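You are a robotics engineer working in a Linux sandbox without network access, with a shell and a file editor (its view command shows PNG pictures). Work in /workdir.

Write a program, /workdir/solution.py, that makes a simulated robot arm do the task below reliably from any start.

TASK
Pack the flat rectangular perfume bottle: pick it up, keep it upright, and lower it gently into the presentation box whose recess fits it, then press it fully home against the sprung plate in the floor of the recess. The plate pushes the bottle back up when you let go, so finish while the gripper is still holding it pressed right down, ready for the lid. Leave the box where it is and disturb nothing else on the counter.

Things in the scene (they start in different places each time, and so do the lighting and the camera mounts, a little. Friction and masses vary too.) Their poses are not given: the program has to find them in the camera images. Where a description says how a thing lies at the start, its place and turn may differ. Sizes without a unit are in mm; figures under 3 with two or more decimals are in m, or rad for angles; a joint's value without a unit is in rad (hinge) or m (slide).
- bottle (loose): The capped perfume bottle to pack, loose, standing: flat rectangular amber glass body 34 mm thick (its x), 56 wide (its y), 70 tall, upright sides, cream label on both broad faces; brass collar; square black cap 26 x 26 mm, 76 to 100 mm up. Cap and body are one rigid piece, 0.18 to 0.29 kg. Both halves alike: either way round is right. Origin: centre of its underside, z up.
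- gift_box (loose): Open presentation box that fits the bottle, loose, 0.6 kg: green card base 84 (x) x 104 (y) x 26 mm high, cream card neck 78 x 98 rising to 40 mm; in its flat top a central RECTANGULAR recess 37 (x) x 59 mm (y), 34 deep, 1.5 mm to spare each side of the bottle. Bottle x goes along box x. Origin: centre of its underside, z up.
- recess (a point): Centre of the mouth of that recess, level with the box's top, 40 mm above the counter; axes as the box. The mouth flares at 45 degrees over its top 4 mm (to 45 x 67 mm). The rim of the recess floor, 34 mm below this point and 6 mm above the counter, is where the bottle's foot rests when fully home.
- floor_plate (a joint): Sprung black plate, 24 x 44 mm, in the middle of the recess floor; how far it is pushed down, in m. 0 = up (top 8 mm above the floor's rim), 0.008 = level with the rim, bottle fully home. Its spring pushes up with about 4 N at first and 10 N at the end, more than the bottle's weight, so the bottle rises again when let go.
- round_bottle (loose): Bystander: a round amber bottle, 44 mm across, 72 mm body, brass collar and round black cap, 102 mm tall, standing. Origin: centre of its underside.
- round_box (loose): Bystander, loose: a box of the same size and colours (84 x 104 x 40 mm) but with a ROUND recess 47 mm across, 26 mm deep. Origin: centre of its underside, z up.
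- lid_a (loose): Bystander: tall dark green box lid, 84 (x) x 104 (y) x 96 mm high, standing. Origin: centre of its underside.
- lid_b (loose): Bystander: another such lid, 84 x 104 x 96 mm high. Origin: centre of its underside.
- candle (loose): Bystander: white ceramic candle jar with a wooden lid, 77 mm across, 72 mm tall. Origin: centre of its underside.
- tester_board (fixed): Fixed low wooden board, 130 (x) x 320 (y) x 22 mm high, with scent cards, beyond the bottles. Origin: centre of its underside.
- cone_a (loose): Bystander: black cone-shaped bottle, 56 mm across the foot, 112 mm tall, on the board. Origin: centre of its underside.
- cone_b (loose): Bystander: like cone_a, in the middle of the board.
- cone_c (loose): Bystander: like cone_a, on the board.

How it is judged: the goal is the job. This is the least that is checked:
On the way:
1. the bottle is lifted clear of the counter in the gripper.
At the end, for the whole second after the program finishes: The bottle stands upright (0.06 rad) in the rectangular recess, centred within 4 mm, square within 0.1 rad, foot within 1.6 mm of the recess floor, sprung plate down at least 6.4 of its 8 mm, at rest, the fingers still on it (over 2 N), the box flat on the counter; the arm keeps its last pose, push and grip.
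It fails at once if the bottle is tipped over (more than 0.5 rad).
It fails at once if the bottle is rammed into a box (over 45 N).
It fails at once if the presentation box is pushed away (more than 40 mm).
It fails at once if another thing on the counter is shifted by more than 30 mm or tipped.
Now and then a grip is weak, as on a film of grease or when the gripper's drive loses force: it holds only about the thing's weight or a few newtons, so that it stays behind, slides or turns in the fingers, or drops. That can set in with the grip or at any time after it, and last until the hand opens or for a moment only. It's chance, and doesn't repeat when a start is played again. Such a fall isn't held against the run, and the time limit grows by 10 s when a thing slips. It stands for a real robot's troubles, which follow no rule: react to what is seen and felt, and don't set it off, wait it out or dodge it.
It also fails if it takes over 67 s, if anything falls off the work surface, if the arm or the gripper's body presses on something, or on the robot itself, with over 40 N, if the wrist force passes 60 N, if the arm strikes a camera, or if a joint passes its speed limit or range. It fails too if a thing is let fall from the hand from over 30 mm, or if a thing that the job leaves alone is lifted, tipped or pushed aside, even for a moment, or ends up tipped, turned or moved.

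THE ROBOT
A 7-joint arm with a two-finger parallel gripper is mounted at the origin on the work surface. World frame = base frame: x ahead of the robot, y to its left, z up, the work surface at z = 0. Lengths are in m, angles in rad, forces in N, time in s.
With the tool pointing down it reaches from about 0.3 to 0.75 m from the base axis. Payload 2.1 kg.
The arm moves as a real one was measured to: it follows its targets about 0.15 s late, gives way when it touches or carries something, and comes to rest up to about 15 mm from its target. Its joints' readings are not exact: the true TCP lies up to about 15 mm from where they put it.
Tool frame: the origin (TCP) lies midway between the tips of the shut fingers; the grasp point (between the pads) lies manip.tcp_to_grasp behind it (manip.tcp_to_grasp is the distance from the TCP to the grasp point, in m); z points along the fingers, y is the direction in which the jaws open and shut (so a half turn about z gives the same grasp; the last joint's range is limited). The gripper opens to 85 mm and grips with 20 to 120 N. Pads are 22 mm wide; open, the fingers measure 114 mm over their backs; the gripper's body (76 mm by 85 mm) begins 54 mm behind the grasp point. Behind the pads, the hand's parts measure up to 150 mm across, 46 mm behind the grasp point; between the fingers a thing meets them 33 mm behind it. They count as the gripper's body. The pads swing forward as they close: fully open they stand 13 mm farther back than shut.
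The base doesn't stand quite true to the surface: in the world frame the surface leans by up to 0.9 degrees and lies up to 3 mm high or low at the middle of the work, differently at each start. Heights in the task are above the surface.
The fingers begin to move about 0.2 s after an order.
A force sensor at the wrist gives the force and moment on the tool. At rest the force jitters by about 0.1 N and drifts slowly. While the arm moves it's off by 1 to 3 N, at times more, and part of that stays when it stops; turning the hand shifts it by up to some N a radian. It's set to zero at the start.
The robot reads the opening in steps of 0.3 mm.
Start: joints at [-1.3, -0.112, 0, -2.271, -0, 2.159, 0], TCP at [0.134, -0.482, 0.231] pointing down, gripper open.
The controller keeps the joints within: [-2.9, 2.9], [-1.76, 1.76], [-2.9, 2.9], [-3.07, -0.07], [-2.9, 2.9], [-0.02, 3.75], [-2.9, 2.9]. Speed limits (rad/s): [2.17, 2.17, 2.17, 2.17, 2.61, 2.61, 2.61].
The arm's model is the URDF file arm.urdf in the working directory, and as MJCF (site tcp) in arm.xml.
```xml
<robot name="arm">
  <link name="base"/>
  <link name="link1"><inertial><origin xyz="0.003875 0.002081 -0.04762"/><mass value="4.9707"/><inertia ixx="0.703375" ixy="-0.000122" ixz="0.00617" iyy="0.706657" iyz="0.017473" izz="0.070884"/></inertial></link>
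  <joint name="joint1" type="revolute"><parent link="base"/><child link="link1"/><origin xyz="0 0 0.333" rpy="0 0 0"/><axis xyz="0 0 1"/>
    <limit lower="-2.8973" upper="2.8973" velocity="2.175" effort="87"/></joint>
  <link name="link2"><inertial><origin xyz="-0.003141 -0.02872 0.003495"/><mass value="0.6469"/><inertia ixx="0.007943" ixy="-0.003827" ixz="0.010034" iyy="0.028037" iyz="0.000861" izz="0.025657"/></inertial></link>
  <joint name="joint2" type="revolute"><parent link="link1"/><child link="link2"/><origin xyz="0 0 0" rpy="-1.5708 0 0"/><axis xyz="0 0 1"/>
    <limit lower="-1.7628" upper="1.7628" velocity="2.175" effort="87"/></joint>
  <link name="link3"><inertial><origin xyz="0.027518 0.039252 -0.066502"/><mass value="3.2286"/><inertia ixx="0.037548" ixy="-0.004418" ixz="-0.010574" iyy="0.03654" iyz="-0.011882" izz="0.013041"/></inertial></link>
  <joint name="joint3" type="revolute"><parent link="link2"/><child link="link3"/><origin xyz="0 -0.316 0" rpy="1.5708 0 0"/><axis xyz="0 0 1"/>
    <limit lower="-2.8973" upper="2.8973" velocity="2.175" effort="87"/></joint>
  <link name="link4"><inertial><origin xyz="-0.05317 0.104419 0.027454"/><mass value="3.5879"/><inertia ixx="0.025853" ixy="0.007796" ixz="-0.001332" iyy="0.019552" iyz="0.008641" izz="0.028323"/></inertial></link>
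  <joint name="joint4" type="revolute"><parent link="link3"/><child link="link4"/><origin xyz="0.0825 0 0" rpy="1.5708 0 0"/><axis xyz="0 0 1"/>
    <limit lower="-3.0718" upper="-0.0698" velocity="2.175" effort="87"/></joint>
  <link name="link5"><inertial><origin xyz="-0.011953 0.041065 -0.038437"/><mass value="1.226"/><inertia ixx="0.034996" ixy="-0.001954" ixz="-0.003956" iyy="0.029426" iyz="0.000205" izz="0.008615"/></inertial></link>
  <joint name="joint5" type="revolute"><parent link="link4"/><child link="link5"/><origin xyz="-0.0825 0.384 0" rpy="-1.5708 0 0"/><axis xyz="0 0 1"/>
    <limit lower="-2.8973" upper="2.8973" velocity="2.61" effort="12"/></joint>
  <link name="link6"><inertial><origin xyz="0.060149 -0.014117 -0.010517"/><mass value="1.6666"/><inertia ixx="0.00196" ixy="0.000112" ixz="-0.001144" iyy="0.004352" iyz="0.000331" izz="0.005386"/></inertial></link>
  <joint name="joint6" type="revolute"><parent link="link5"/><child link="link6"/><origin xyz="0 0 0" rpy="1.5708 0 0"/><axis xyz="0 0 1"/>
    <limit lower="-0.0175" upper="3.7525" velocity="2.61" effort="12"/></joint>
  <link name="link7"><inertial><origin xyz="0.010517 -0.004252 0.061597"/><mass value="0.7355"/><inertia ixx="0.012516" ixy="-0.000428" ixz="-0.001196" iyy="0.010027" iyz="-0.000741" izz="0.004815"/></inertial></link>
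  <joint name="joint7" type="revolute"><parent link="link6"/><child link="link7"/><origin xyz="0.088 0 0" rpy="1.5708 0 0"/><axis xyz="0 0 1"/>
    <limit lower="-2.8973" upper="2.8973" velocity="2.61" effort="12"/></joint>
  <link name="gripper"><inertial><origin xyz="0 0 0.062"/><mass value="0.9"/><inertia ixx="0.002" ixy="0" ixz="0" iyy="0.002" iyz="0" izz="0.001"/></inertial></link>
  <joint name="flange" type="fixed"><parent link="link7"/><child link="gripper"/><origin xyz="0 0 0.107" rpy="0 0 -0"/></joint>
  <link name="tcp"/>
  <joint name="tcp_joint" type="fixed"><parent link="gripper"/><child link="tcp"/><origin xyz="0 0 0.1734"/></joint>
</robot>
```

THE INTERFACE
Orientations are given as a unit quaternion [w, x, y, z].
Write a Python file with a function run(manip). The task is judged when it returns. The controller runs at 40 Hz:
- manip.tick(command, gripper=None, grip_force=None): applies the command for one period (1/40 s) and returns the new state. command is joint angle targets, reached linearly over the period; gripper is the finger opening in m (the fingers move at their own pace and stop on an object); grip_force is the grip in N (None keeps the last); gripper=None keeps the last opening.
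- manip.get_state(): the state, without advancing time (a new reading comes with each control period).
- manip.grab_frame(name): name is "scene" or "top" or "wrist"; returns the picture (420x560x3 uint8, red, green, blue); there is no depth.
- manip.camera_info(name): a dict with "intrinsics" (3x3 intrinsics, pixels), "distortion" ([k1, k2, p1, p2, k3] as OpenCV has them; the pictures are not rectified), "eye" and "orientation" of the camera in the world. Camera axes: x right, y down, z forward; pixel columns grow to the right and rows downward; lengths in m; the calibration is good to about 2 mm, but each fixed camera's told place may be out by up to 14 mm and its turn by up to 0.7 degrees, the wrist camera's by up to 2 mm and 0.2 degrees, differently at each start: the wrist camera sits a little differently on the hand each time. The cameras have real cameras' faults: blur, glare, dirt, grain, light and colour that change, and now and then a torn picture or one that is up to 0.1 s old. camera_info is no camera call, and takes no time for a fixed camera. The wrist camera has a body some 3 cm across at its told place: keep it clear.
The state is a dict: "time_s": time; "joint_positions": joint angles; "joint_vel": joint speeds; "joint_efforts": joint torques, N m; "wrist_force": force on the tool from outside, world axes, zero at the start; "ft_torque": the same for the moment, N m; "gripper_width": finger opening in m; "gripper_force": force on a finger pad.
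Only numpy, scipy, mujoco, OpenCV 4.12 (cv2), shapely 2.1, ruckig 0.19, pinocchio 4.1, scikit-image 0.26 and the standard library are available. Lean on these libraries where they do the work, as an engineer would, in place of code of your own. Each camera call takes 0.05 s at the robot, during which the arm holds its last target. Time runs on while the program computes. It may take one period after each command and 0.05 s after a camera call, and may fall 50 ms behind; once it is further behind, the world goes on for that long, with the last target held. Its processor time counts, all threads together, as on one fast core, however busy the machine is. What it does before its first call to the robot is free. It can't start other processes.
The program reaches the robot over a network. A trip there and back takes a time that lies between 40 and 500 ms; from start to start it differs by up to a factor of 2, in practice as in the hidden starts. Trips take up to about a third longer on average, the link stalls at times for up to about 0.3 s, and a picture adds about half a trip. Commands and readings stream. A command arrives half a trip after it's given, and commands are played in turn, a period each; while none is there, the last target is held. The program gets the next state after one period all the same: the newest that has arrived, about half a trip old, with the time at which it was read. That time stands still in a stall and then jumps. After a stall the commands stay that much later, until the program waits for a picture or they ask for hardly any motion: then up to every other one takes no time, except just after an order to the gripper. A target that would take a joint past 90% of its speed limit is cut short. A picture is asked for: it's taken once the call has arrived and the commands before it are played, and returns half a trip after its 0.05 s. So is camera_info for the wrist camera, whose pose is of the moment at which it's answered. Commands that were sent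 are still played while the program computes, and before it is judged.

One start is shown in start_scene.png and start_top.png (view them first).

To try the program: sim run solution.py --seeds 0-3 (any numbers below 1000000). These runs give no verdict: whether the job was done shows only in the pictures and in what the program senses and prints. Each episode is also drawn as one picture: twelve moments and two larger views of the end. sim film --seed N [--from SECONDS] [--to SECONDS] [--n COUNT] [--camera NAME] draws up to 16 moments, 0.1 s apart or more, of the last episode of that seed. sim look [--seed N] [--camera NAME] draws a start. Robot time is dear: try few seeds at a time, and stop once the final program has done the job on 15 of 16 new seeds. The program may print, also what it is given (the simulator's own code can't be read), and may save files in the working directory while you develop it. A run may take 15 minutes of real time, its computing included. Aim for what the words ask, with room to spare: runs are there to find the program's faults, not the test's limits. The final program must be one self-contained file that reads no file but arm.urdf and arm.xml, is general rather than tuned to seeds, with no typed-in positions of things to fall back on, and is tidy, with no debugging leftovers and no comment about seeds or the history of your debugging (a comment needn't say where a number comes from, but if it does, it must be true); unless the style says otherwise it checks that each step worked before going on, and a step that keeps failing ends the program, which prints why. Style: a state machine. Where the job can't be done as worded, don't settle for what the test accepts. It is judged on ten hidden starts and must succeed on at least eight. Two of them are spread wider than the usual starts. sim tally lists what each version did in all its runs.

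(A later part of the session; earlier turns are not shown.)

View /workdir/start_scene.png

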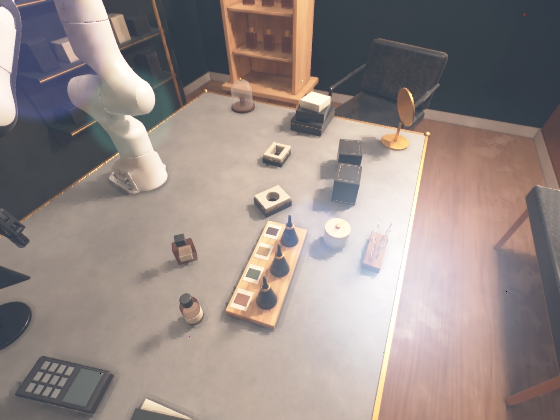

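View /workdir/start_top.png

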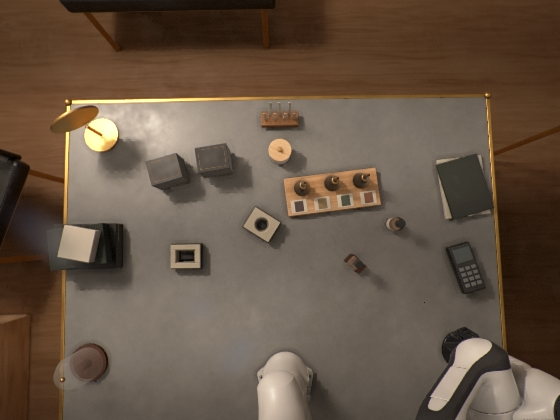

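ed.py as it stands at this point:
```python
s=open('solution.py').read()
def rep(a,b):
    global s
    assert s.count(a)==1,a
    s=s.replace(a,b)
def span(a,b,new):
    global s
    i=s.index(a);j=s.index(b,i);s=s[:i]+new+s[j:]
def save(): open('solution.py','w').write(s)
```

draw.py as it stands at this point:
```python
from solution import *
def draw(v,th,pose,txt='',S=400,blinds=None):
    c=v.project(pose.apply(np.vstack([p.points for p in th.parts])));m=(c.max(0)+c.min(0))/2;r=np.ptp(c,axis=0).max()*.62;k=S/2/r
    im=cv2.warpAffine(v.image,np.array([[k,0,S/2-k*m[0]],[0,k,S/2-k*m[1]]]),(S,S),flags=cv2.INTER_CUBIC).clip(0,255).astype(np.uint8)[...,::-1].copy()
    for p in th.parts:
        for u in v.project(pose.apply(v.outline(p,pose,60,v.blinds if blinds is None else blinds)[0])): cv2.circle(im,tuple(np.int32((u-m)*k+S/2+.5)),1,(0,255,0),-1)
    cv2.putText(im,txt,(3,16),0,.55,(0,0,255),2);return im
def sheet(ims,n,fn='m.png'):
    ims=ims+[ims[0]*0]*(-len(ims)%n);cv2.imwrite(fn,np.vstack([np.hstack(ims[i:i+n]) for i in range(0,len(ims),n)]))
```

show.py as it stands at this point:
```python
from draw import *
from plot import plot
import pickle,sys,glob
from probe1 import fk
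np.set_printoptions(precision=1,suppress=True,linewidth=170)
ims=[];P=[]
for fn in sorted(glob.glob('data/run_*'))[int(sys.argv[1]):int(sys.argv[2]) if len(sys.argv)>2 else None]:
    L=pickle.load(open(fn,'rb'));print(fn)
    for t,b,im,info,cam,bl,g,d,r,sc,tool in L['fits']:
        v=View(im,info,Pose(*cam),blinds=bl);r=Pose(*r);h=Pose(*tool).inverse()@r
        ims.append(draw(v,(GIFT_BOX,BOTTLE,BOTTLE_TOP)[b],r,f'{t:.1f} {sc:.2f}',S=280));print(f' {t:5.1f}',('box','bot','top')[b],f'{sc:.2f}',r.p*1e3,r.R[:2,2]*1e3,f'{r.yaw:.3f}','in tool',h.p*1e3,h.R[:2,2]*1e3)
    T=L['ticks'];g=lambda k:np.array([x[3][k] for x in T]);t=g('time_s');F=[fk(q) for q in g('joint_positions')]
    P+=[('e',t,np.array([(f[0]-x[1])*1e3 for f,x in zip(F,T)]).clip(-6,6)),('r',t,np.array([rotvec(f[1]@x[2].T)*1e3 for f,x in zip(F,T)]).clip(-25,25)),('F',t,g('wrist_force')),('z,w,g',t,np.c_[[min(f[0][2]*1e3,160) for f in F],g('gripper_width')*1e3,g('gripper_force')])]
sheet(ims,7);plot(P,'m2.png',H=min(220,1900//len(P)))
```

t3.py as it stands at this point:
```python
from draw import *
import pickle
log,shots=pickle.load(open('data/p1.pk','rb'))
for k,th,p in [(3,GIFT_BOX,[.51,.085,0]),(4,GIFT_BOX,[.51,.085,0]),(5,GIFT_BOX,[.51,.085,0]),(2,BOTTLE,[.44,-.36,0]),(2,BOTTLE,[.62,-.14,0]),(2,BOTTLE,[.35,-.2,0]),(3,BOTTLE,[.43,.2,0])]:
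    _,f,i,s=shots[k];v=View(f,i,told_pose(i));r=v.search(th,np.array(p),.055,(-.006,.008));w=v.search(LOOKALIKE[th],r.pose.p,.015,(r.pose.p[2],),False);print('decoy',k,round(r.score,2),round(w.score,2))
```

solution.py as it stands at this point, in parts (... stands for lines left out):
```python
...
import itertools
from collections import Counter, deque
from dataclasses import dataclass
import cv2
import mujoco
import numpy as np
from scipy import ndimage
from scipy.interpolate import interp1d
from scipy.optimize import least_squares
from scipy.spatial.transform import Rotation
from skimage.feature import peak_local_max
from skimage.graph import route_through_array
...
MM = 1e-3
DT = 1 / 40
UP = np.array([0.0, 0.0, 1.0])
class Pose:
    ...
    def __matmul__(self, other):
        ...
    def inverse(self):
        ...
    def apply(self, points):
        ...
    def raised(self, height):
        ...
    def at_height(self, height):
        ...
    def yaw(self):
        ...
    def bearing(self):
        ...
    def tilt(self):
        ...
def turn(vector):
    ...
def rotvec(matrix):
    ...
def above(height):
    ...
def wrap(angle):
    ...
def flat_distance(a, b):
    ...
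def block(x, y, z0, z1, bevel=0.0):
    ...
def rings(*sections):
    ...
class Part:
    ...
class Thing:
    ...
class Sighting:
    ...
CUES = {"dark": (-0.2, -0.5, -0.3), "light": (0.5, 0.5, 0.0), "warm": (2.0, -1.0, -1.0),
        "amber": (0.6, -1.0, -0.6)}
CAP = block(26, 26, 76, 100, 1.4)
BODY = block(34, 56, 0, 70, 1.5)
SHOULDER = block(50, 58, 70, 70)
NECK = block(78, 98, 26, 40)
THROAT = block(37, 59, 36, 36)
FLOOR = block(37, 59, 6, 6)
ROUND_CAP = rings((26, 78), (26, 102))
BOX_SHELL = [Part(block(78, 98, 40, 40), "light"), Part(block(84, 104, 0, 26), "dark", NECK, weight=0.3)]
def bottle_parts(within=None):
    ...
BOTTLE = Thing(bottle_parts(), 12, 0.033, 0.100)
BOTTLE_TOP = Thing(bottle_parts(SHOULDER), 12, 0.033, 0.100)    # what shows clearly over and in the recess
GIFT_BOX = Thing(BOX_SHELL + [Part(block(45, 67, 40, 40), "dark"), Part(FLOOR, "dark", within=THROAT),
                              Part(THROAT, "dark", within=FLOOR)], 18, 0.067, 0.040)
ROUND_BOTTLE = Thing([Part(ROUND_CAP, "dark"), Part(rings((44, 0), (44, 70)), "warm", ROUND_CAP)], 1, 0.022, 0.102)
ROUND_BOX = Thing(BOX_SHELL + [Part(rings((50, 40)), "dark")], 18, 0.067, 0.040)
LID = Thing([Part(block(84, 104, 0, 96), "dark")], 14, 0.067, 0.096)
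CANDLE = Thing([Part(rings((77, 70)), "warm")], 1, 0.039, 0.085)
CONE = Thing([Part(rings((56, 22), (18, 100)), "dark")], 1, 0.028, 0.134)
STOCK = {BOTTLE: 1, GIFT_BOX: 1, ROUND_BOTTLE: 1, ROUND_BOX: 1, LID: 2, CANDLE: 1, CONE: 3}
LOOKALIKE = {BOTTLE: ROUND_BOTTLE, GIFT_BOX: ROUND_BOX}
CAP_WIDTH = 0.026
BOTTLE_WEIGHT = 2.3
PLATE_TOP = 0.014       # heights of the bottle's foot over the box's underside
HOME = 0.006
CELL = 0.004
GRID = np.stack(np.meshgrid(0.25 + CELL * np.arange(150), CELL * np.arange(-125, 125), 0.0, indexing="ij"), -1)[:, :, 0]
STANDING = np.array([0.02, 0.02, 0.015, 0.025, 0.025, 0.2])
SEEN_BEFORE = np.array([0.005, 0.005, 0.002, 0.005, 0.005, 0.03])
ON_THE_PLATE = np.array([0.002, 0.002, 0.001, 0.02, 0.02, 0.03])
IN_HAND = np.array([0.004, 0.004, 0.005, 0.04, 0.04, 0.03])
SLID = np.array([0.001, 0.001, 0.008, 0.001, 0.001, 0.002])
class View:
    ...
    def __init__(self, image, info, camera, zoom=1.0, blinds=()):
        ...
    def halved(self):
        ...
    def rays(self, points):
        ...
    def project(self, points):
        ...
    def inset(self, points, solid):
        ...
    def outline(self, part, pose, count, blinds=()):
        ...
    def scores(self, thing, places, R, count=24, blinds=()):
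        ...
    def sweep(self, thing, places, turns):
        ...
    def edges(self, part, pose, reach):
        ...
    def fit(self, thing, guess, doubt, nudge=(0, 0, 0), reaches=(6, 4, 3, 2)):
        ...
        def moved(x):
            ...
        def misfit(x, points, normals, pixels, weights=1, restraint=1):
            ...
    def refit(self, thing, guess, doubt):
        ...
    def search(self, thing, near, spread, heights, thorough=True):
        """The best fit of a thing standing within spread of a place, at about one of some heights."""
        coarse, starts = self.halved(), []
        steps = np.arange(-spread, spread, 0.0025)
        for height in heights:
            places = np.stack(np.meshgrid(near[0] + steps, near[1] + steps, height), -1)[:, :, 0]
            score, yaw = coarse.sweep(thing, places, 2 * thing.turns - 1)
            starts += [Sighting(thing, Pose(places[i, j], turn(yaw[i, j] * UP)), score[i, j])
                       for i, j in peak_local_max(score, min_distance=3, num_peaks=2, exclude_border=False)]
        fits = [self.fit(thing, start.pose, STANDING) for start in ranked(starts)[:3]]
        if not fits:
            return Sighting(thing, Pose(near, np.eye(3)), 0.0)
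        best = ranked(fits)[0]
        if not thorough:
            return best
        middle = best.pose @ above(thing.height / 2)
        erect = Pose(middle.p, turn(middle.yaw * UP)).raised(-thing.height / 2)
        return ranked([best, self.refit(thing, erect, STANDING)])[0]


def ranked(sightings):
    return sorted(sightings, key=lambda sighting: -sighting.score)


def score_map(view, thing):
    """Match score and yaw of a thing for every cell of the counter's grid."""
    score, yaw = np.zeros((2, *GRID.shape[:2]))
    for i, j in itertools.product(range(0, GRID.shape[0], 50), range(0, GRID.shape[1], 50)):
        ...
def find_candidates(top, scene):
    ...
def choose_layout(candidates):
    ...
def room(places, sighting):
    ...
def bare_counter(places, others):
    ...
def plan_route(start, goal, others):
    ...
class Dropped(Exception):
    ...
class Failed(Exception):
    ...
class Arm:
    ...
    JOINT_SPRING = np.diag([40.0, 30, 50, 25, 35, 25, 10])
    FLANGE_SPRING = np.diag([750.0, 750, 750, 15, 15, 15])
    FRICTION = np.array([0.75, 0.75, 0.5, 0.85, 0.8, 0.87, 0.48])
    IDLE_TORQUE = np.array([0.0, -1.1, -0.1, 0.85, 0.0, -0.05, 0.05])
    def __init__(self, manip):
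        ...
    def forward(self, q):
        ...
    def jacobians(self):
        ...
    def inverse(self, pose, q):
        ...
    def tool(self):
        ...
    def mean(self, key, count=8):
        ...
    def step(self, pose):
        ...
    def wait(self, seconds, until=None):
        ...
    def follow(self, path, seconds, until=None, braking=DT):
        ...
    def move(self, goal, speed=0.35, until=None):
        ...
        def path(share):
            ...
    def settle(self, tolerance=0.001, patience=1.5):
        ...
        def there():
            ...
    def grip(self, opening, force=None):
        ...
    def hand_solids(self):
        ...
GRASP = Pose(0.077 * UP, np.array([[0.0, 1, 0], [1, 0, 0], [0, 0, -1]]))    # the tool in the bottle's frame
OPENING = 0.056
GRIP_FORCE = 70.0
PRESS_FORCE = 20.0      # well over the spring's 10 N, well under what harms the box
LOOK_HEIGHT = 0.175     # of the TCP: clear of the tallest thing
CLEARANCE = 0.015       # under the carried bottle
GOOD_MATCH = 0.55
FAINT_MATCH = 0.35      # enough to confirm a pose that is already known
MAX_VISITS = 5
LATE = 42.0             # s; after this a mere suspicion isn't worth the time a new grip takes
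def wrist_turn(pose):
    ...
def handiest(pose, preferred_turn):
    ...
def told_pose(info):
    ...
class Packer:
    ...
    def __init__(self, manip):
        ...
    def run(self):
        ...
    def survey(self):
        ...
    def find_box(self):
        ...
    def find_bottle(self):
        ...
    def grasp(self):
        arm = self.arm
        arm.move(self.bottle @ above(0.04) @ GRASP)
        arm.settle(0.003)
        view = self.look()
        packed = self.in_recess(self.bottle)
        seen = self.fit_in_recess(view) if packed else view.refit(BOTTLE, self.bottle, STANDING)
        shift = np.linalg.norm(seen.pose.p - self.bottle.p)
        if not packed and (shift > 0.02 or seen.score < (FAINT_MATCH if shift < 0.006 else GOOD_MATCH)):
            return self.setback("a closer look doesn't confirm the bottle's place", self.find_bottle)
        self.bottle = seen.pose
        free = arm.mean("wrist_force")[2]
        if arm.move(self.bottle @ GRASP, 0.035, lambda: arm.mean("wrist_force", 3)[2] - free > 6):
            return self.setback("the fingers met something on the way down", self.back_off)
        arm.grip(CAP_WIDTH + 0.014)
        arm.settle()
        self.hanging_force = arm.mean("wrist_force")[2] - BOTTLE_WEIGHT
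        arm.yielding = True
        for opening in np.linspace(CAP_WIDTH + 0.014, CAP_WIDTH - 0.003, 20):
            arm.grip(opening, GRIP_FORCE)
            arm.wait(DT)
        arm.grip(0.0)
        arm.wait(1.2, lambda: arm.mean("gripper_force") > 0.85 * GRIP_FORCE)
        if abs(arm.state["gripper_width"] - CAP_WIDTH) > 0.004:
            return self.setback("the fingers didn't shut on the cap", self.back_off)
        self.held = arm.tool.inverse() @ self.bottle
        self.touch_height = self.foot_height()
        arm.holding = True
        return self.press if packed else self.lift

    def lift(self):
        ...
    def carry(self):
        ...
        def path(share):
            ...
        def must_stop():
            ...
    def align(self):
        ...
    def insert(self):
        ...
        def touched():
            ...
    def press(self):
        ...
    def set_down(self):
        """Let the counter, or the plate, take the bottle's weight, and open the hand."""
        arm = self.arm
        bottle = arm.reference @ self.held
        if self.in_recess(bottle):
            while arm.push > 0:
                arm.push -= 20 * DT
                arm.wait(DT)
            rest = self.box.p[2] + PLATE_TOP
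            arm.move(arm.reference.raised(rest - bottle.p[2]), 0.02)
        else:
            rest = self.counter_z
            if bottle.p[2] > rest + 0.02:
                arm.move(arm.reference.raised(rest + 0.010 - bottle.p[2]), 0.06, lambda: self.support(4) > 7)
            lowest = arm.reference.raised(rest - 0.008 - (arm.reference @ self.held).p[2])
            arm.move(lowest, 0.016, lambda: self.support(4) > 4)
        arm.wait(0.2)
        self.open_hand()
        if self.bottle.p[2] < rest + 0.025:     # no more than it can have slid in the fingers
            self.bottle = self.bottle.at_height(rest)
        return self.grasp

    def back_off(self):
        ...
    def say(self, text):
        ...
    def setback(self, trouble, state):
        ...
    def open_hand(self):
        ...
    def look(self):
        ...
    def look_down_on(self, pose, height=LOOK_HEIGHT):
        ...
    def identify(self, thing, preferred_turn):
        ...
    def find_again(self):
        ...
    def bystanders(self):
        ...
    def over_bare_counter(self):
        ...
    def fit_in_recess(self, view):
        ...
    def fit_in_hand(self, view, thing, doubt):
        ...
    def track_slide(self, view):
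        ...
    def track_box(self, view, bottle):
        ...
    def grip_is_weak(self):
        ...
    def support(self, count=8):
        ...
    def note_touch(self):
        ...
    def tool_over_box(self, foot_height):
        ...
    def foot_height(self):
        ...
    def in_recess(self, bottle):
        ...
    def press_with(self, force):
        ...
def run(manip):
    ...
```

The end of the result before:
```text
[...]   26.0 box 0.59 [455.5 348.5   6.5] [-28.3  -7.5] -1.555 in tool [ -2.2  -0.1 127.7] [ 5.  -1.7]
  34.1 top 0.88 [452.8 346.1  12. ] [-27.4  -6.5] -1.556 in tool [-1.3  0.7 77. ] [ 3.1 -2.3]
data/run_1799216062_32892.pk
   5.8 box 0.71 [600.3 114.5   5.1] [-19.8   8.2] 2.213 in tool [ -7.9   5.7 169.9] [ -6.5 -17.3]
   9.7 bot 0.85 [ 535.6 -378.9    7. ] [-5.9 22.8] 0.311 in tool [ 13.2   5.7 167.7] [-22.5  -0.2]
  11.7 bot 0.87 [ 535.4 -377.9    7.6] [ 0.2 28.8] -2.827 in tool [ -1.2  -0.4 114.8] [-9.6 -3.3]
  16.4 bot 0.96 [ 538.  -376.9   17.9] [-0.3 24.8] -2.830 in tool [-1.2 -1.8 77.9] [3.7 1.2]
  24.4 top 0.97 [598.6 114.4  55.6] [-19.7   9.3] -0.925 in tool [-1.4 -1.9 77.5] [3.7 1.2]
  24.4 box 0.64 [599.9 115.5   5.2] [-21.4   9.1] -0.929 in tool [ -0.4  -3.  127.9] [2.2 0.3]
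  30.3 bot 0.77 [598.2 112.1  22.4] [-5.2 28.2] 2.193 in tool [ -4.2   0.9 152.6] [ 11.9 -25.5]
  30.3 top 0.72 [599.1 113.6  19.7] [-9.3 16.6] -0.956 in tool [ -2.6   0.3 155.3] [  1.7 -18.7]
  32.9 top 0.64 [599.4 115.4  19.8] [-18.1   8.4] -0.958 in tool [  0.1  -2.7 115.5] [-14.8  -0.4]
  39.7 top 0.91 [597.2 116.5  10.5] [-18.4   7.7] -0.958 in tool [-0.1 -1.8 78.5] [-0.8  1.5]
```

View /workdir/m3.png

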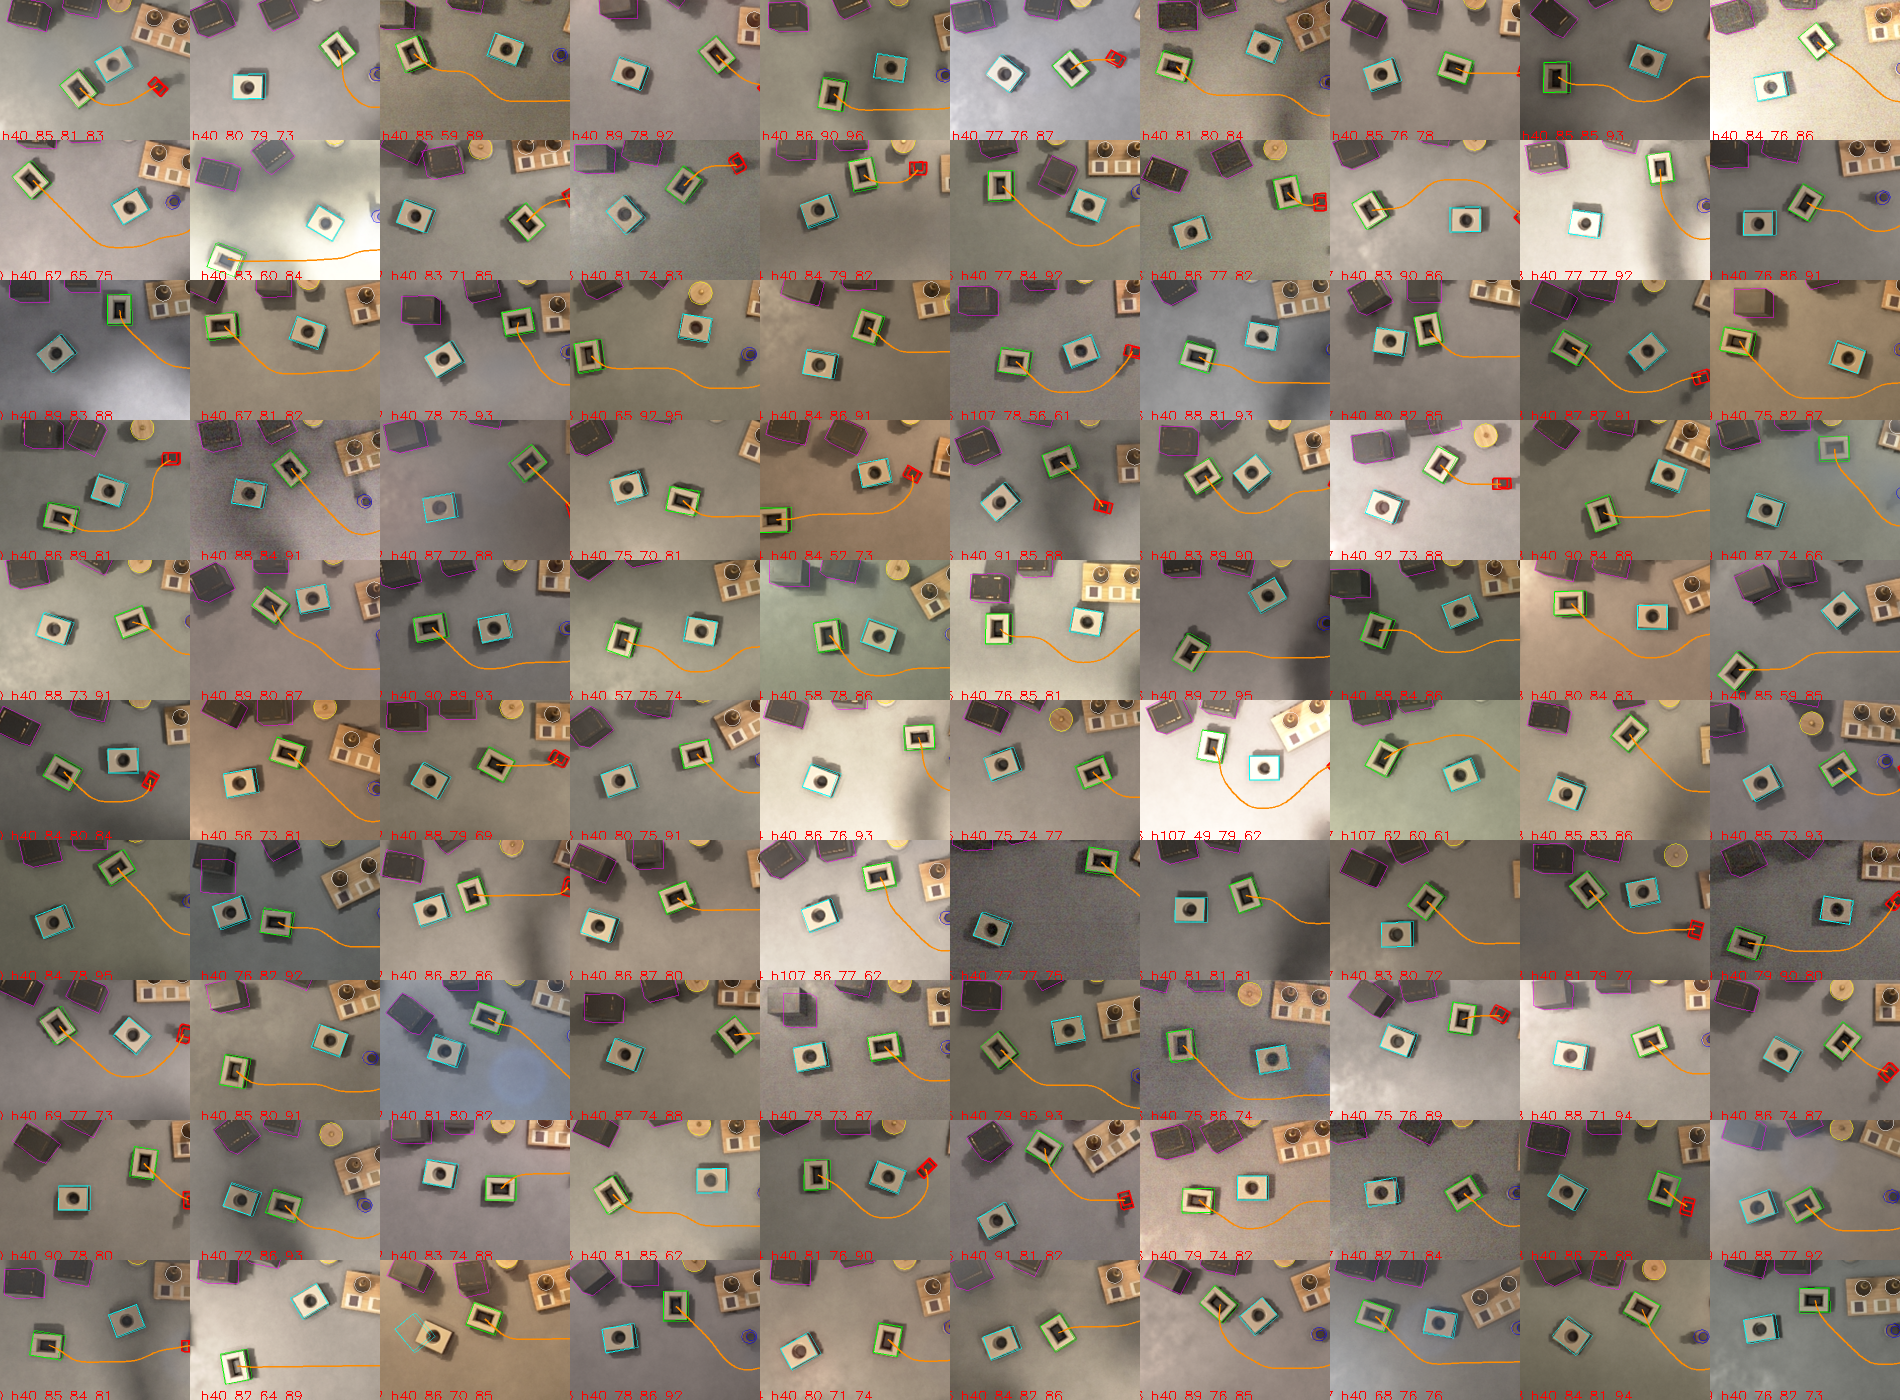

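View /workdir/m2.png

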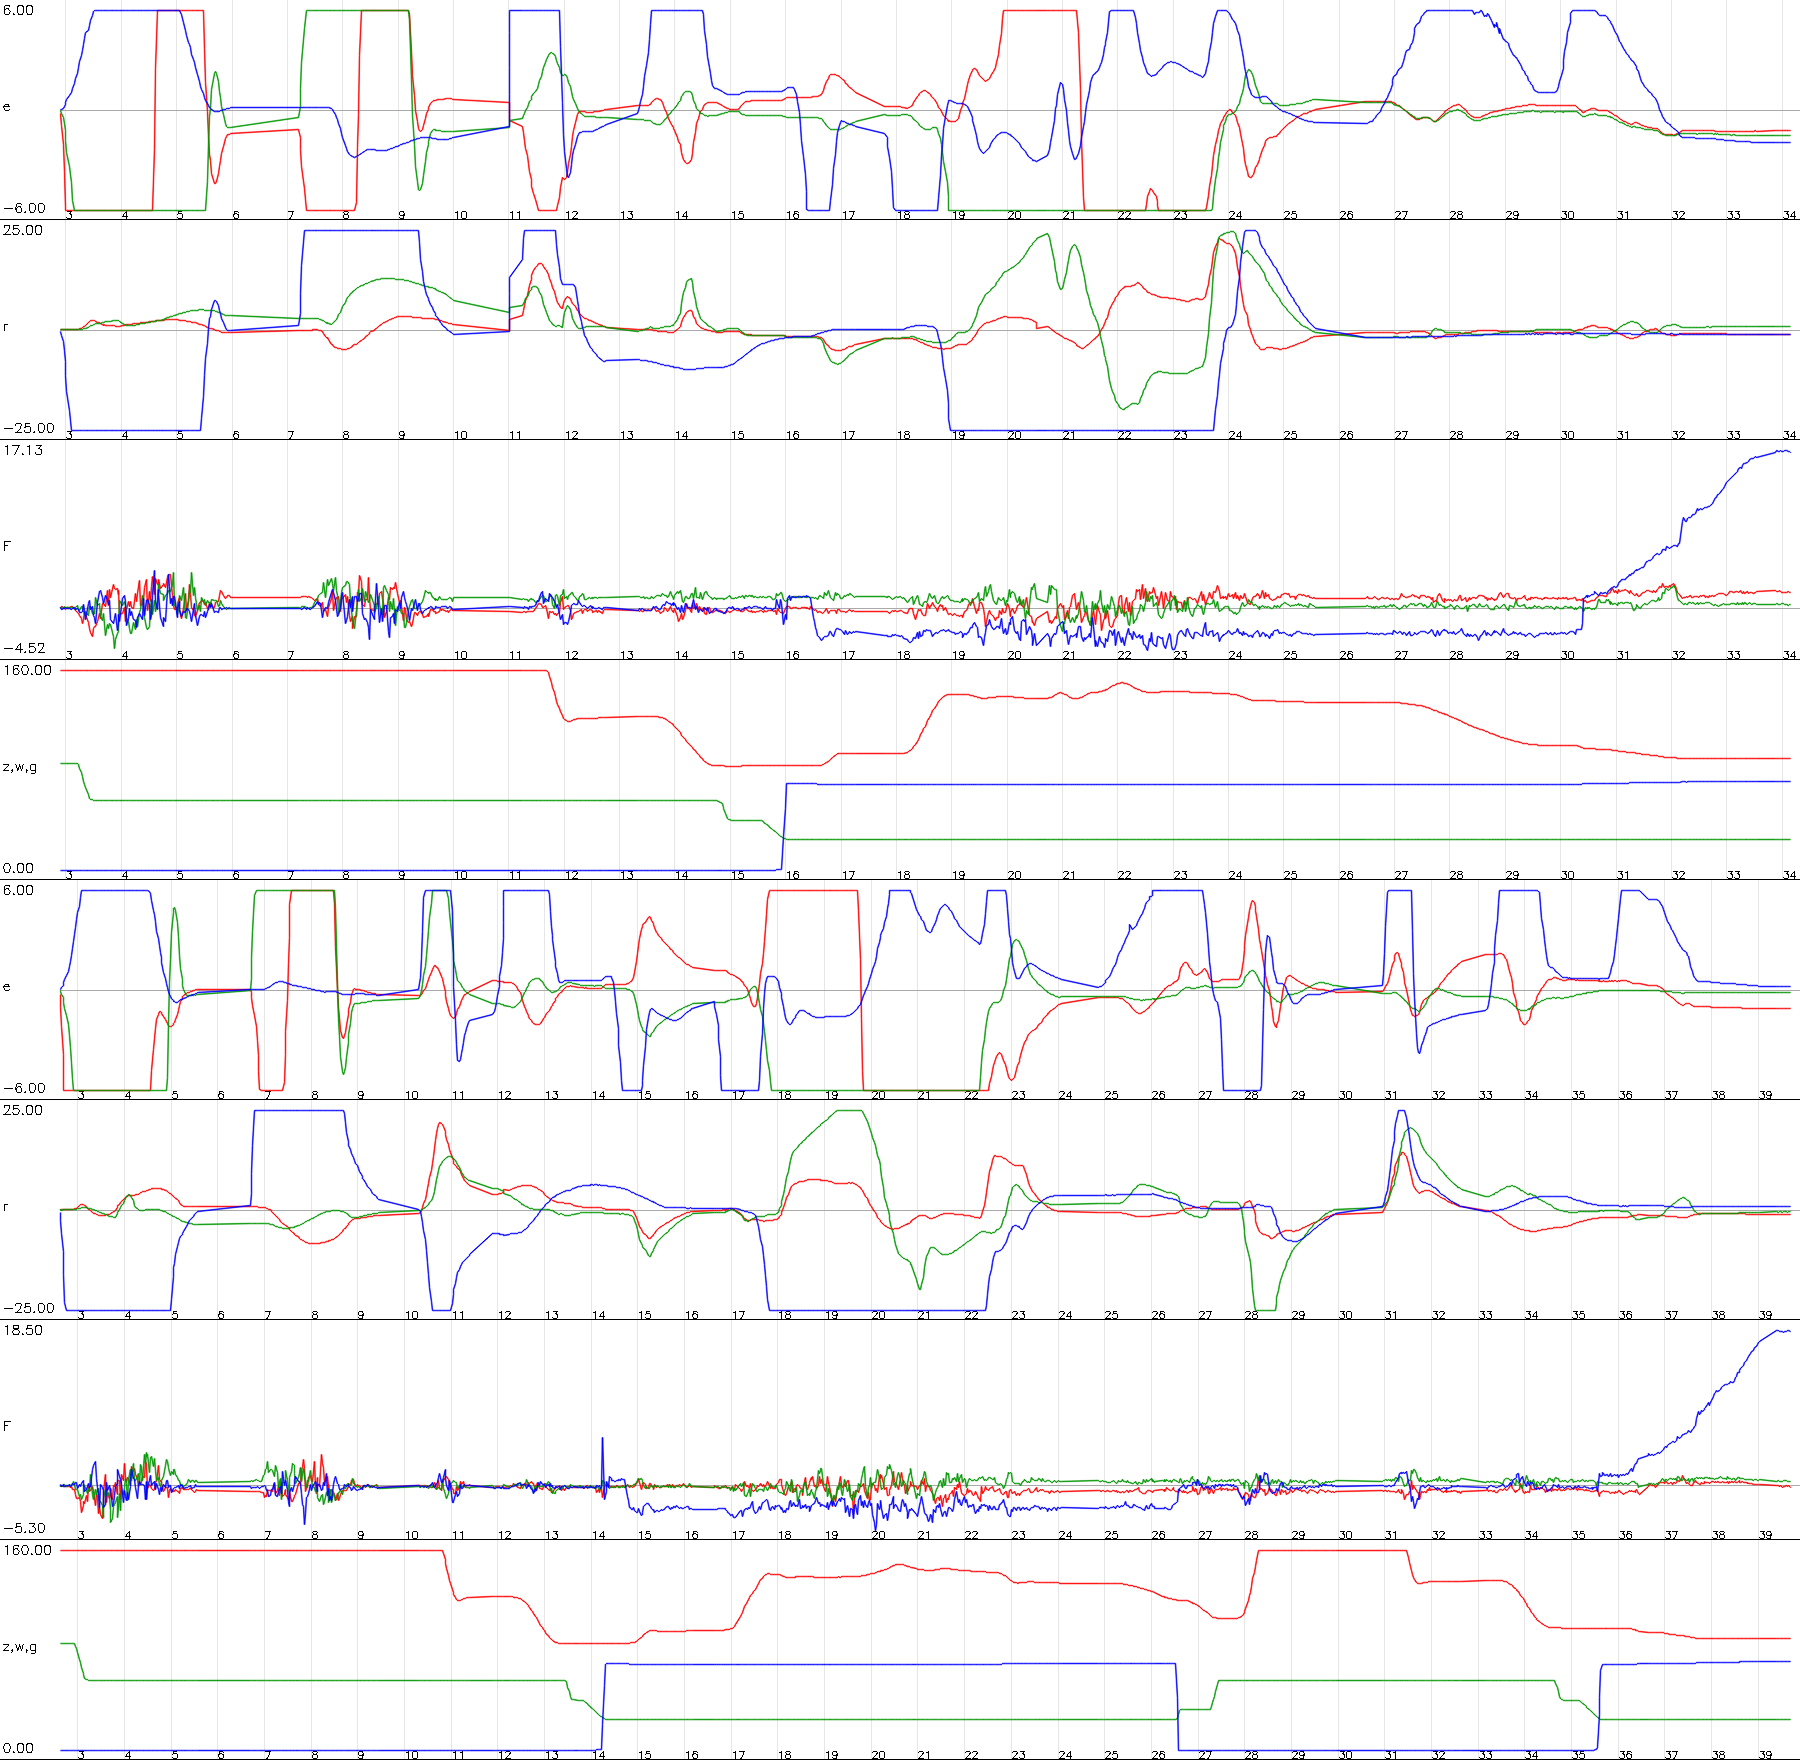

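```bash
cd /workdir; python3 - <<'E'
from ed import *
span("        fits = [self.fit(thing, start.pose","\n\ndef ranked",'''

        def best_of(fits):
            level = [seen for seen in fits if np.abs(seen.pose.p[2] - np.array(heights)).min() < 0.016]
            return ranked(level + [Sighting(thing, Pose(near, np.eye(3)), 0.0)])[0]

        best = best_of(self.fit(thing, start.pose, STANDING) for start in ranked(starts)[:4])
        if not thorough:
            return best
        middle = best.pose @ above(thing.height / 2)
        erect = Pose(middle.p, turn(middle.yaw * UP)).raised(-thing.height / 2)
        return best_of([best, self.refit(thing, erect, STANDING)])

    def shows_amber(self, bottle):
        """Whether a bottle at this pose has a shoulder warmer in colour than its cap, as the real one has."""
        def warmth(points):
            pixels = np.float32(self.project(bottle.apply(points)))[None]
            colours = cv2.remap(cv2.blur(self.image, (5, 5)), pixels, None, cv2.INTER_LINEAR)[0]
            return np.median(np.log(np.maximum(colours, 0) + 40) @ CUES["warm"])

        shoulder = max(warmth(rings((8, 70)) + [0, side * 0.02, 0]) for side in (-1, 1))
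        return shoulder > warmth(rings((14, 100))) + 0.08
'''[1:])
rep('''            arm.wait(DT)
            self.note_touch()''','''            # Go down with the hand if the pads slide along the cap, so that the push doesn't fade.
            arm.step(arm.reference.raised(np.clip(arm.tool.p[2] + 0.002 - arm.reference.p[2], -0.008 * DT, 0)))
            self.note_touch()''')
save()
E
cat > t3.py <<'E'
from draw import *
import pickle,glob,solution,inspect,textwrap
np.set_printoptions(precision=3,suppress=True)
exec(textwrap.dedent(inspect.getsource(View.shows_amber)).replace("> warmth(rings((14, 100))) + 0.08","- warmth(rings((14, 100)))"))
for fn in sorted(glob.glob('data/run_*')):
  L=pickle.load(open(fn,'rb'));F=L['fits']
  V=lambda f:View(f[2],f[3],Pose(*f[4]),blinds=f[5])
  v=V(F[0]);b=Pose(*F[0][8]);o=''
  for h in ((-.006,.008),b.p[2]+np.array([0,.014,.036])):
    r=v.search(BOTTLE,b.p,.055,h);o+=f' {r.score:.2f} z{r.pose.p[2]:.3f} t{r.pose.tilt:.2f} a{shows_amber(v,r.pose):.2f} |'
  r=v.refit(BOTTLE_TOP,b@above(.014),ON_THE_PLATE);o+=f' sunk {r.score:.2f} a{shows_amber(v,r.pose):.2f}'
  print('empty',o,'real',np.array([shows_amber(V(f),Pose(*f[8])) for f in F if f[1]][:7]).round(2))
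log,shots=pickle.load(open('data/p1.pk','rb'))
for k,th,p in [(3,GIFT_BOX,[.51,.085,0]),(5,GIFT_BOX,[.51,.085,0]),(2,BOTTLE,[.44,-.36,0])]:
    _,f,i,s=shots[k];v=View(f,i,told_pose(i));r=v.search(th,np.array(p),.055,(-.006,.008));w=v.search(LOOKALIKE[th],r.pose.p,.015,(r.pose.p[2],),False);print('decoy',k,round(r.score,2),round(w.score,2),r.pose.p,w.pose.p)
E
OMP_NUM_THREADS=1 python3 t3.py
```

```text
empty  0.77 z-0.005 t0.07 a0.04 | 0.59 z-0.002 t0.01 a0.01 | sunk 0.38 a-0.03 real [0.51 0.49 0.5  0.56 0.54 0.53 0.52]
empty  0.48 z-0.002 t0.03 a0.22 | 0.67 z0.048 t0.04 a0.12 | sunk 0.51 a0.21 real [0.37 0.39 0.4  0.39 0.38 0.37 0.42]
empty  0.51 z0.012 t0.02 a0.05 | 0.64 z0.047 t0.04 a0.16 | sunk 0.32 a-0.01 real [0.4  0.41 0.4  0.46 0.44]
empty  0.50 z0.019 t0.04 a0.17 | 0.70 z0.045 t0.06 a0.16 | sunk 0.40 a-0.00 real [0.41 0.42 0.43 0.38 0.36]
empty  0.39 z0.012 t0.02 a0.40 | 0.35 z0.047 t0.02 a0.43 | sunk 0.40 a0.37 real [0.45 0.22 0.36 0.48 0.27]
empty  0.57 z0.007 t0.05 a0.17 | 0.62 z0.045 t0.02 a0.25 | sunk 0.30 a0.00 real [0.45 0.4  0.39 0.49 0.5 ]
empty  0.41 z-0.017 t0.01 a0.00 | 0.63 z0.043 t0.04 a0.23 | sunk 0.38 a0.24 real [0.43 0.5  0.55 0.66 0.49 0.49 0.5 ]
decoy 3 0.49 0.75 [0.516 0.086 0.012] [0.517 0.086 0.012]
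decoy 5 0.52 0.71 [0.515 0.079 0.01 ] [0.514 0.078 0.01 ]
decoy 2 0.66 0.0 [ 0.444 -0.381 -0.018] [ 0.444 -0.381 -0.018]
```

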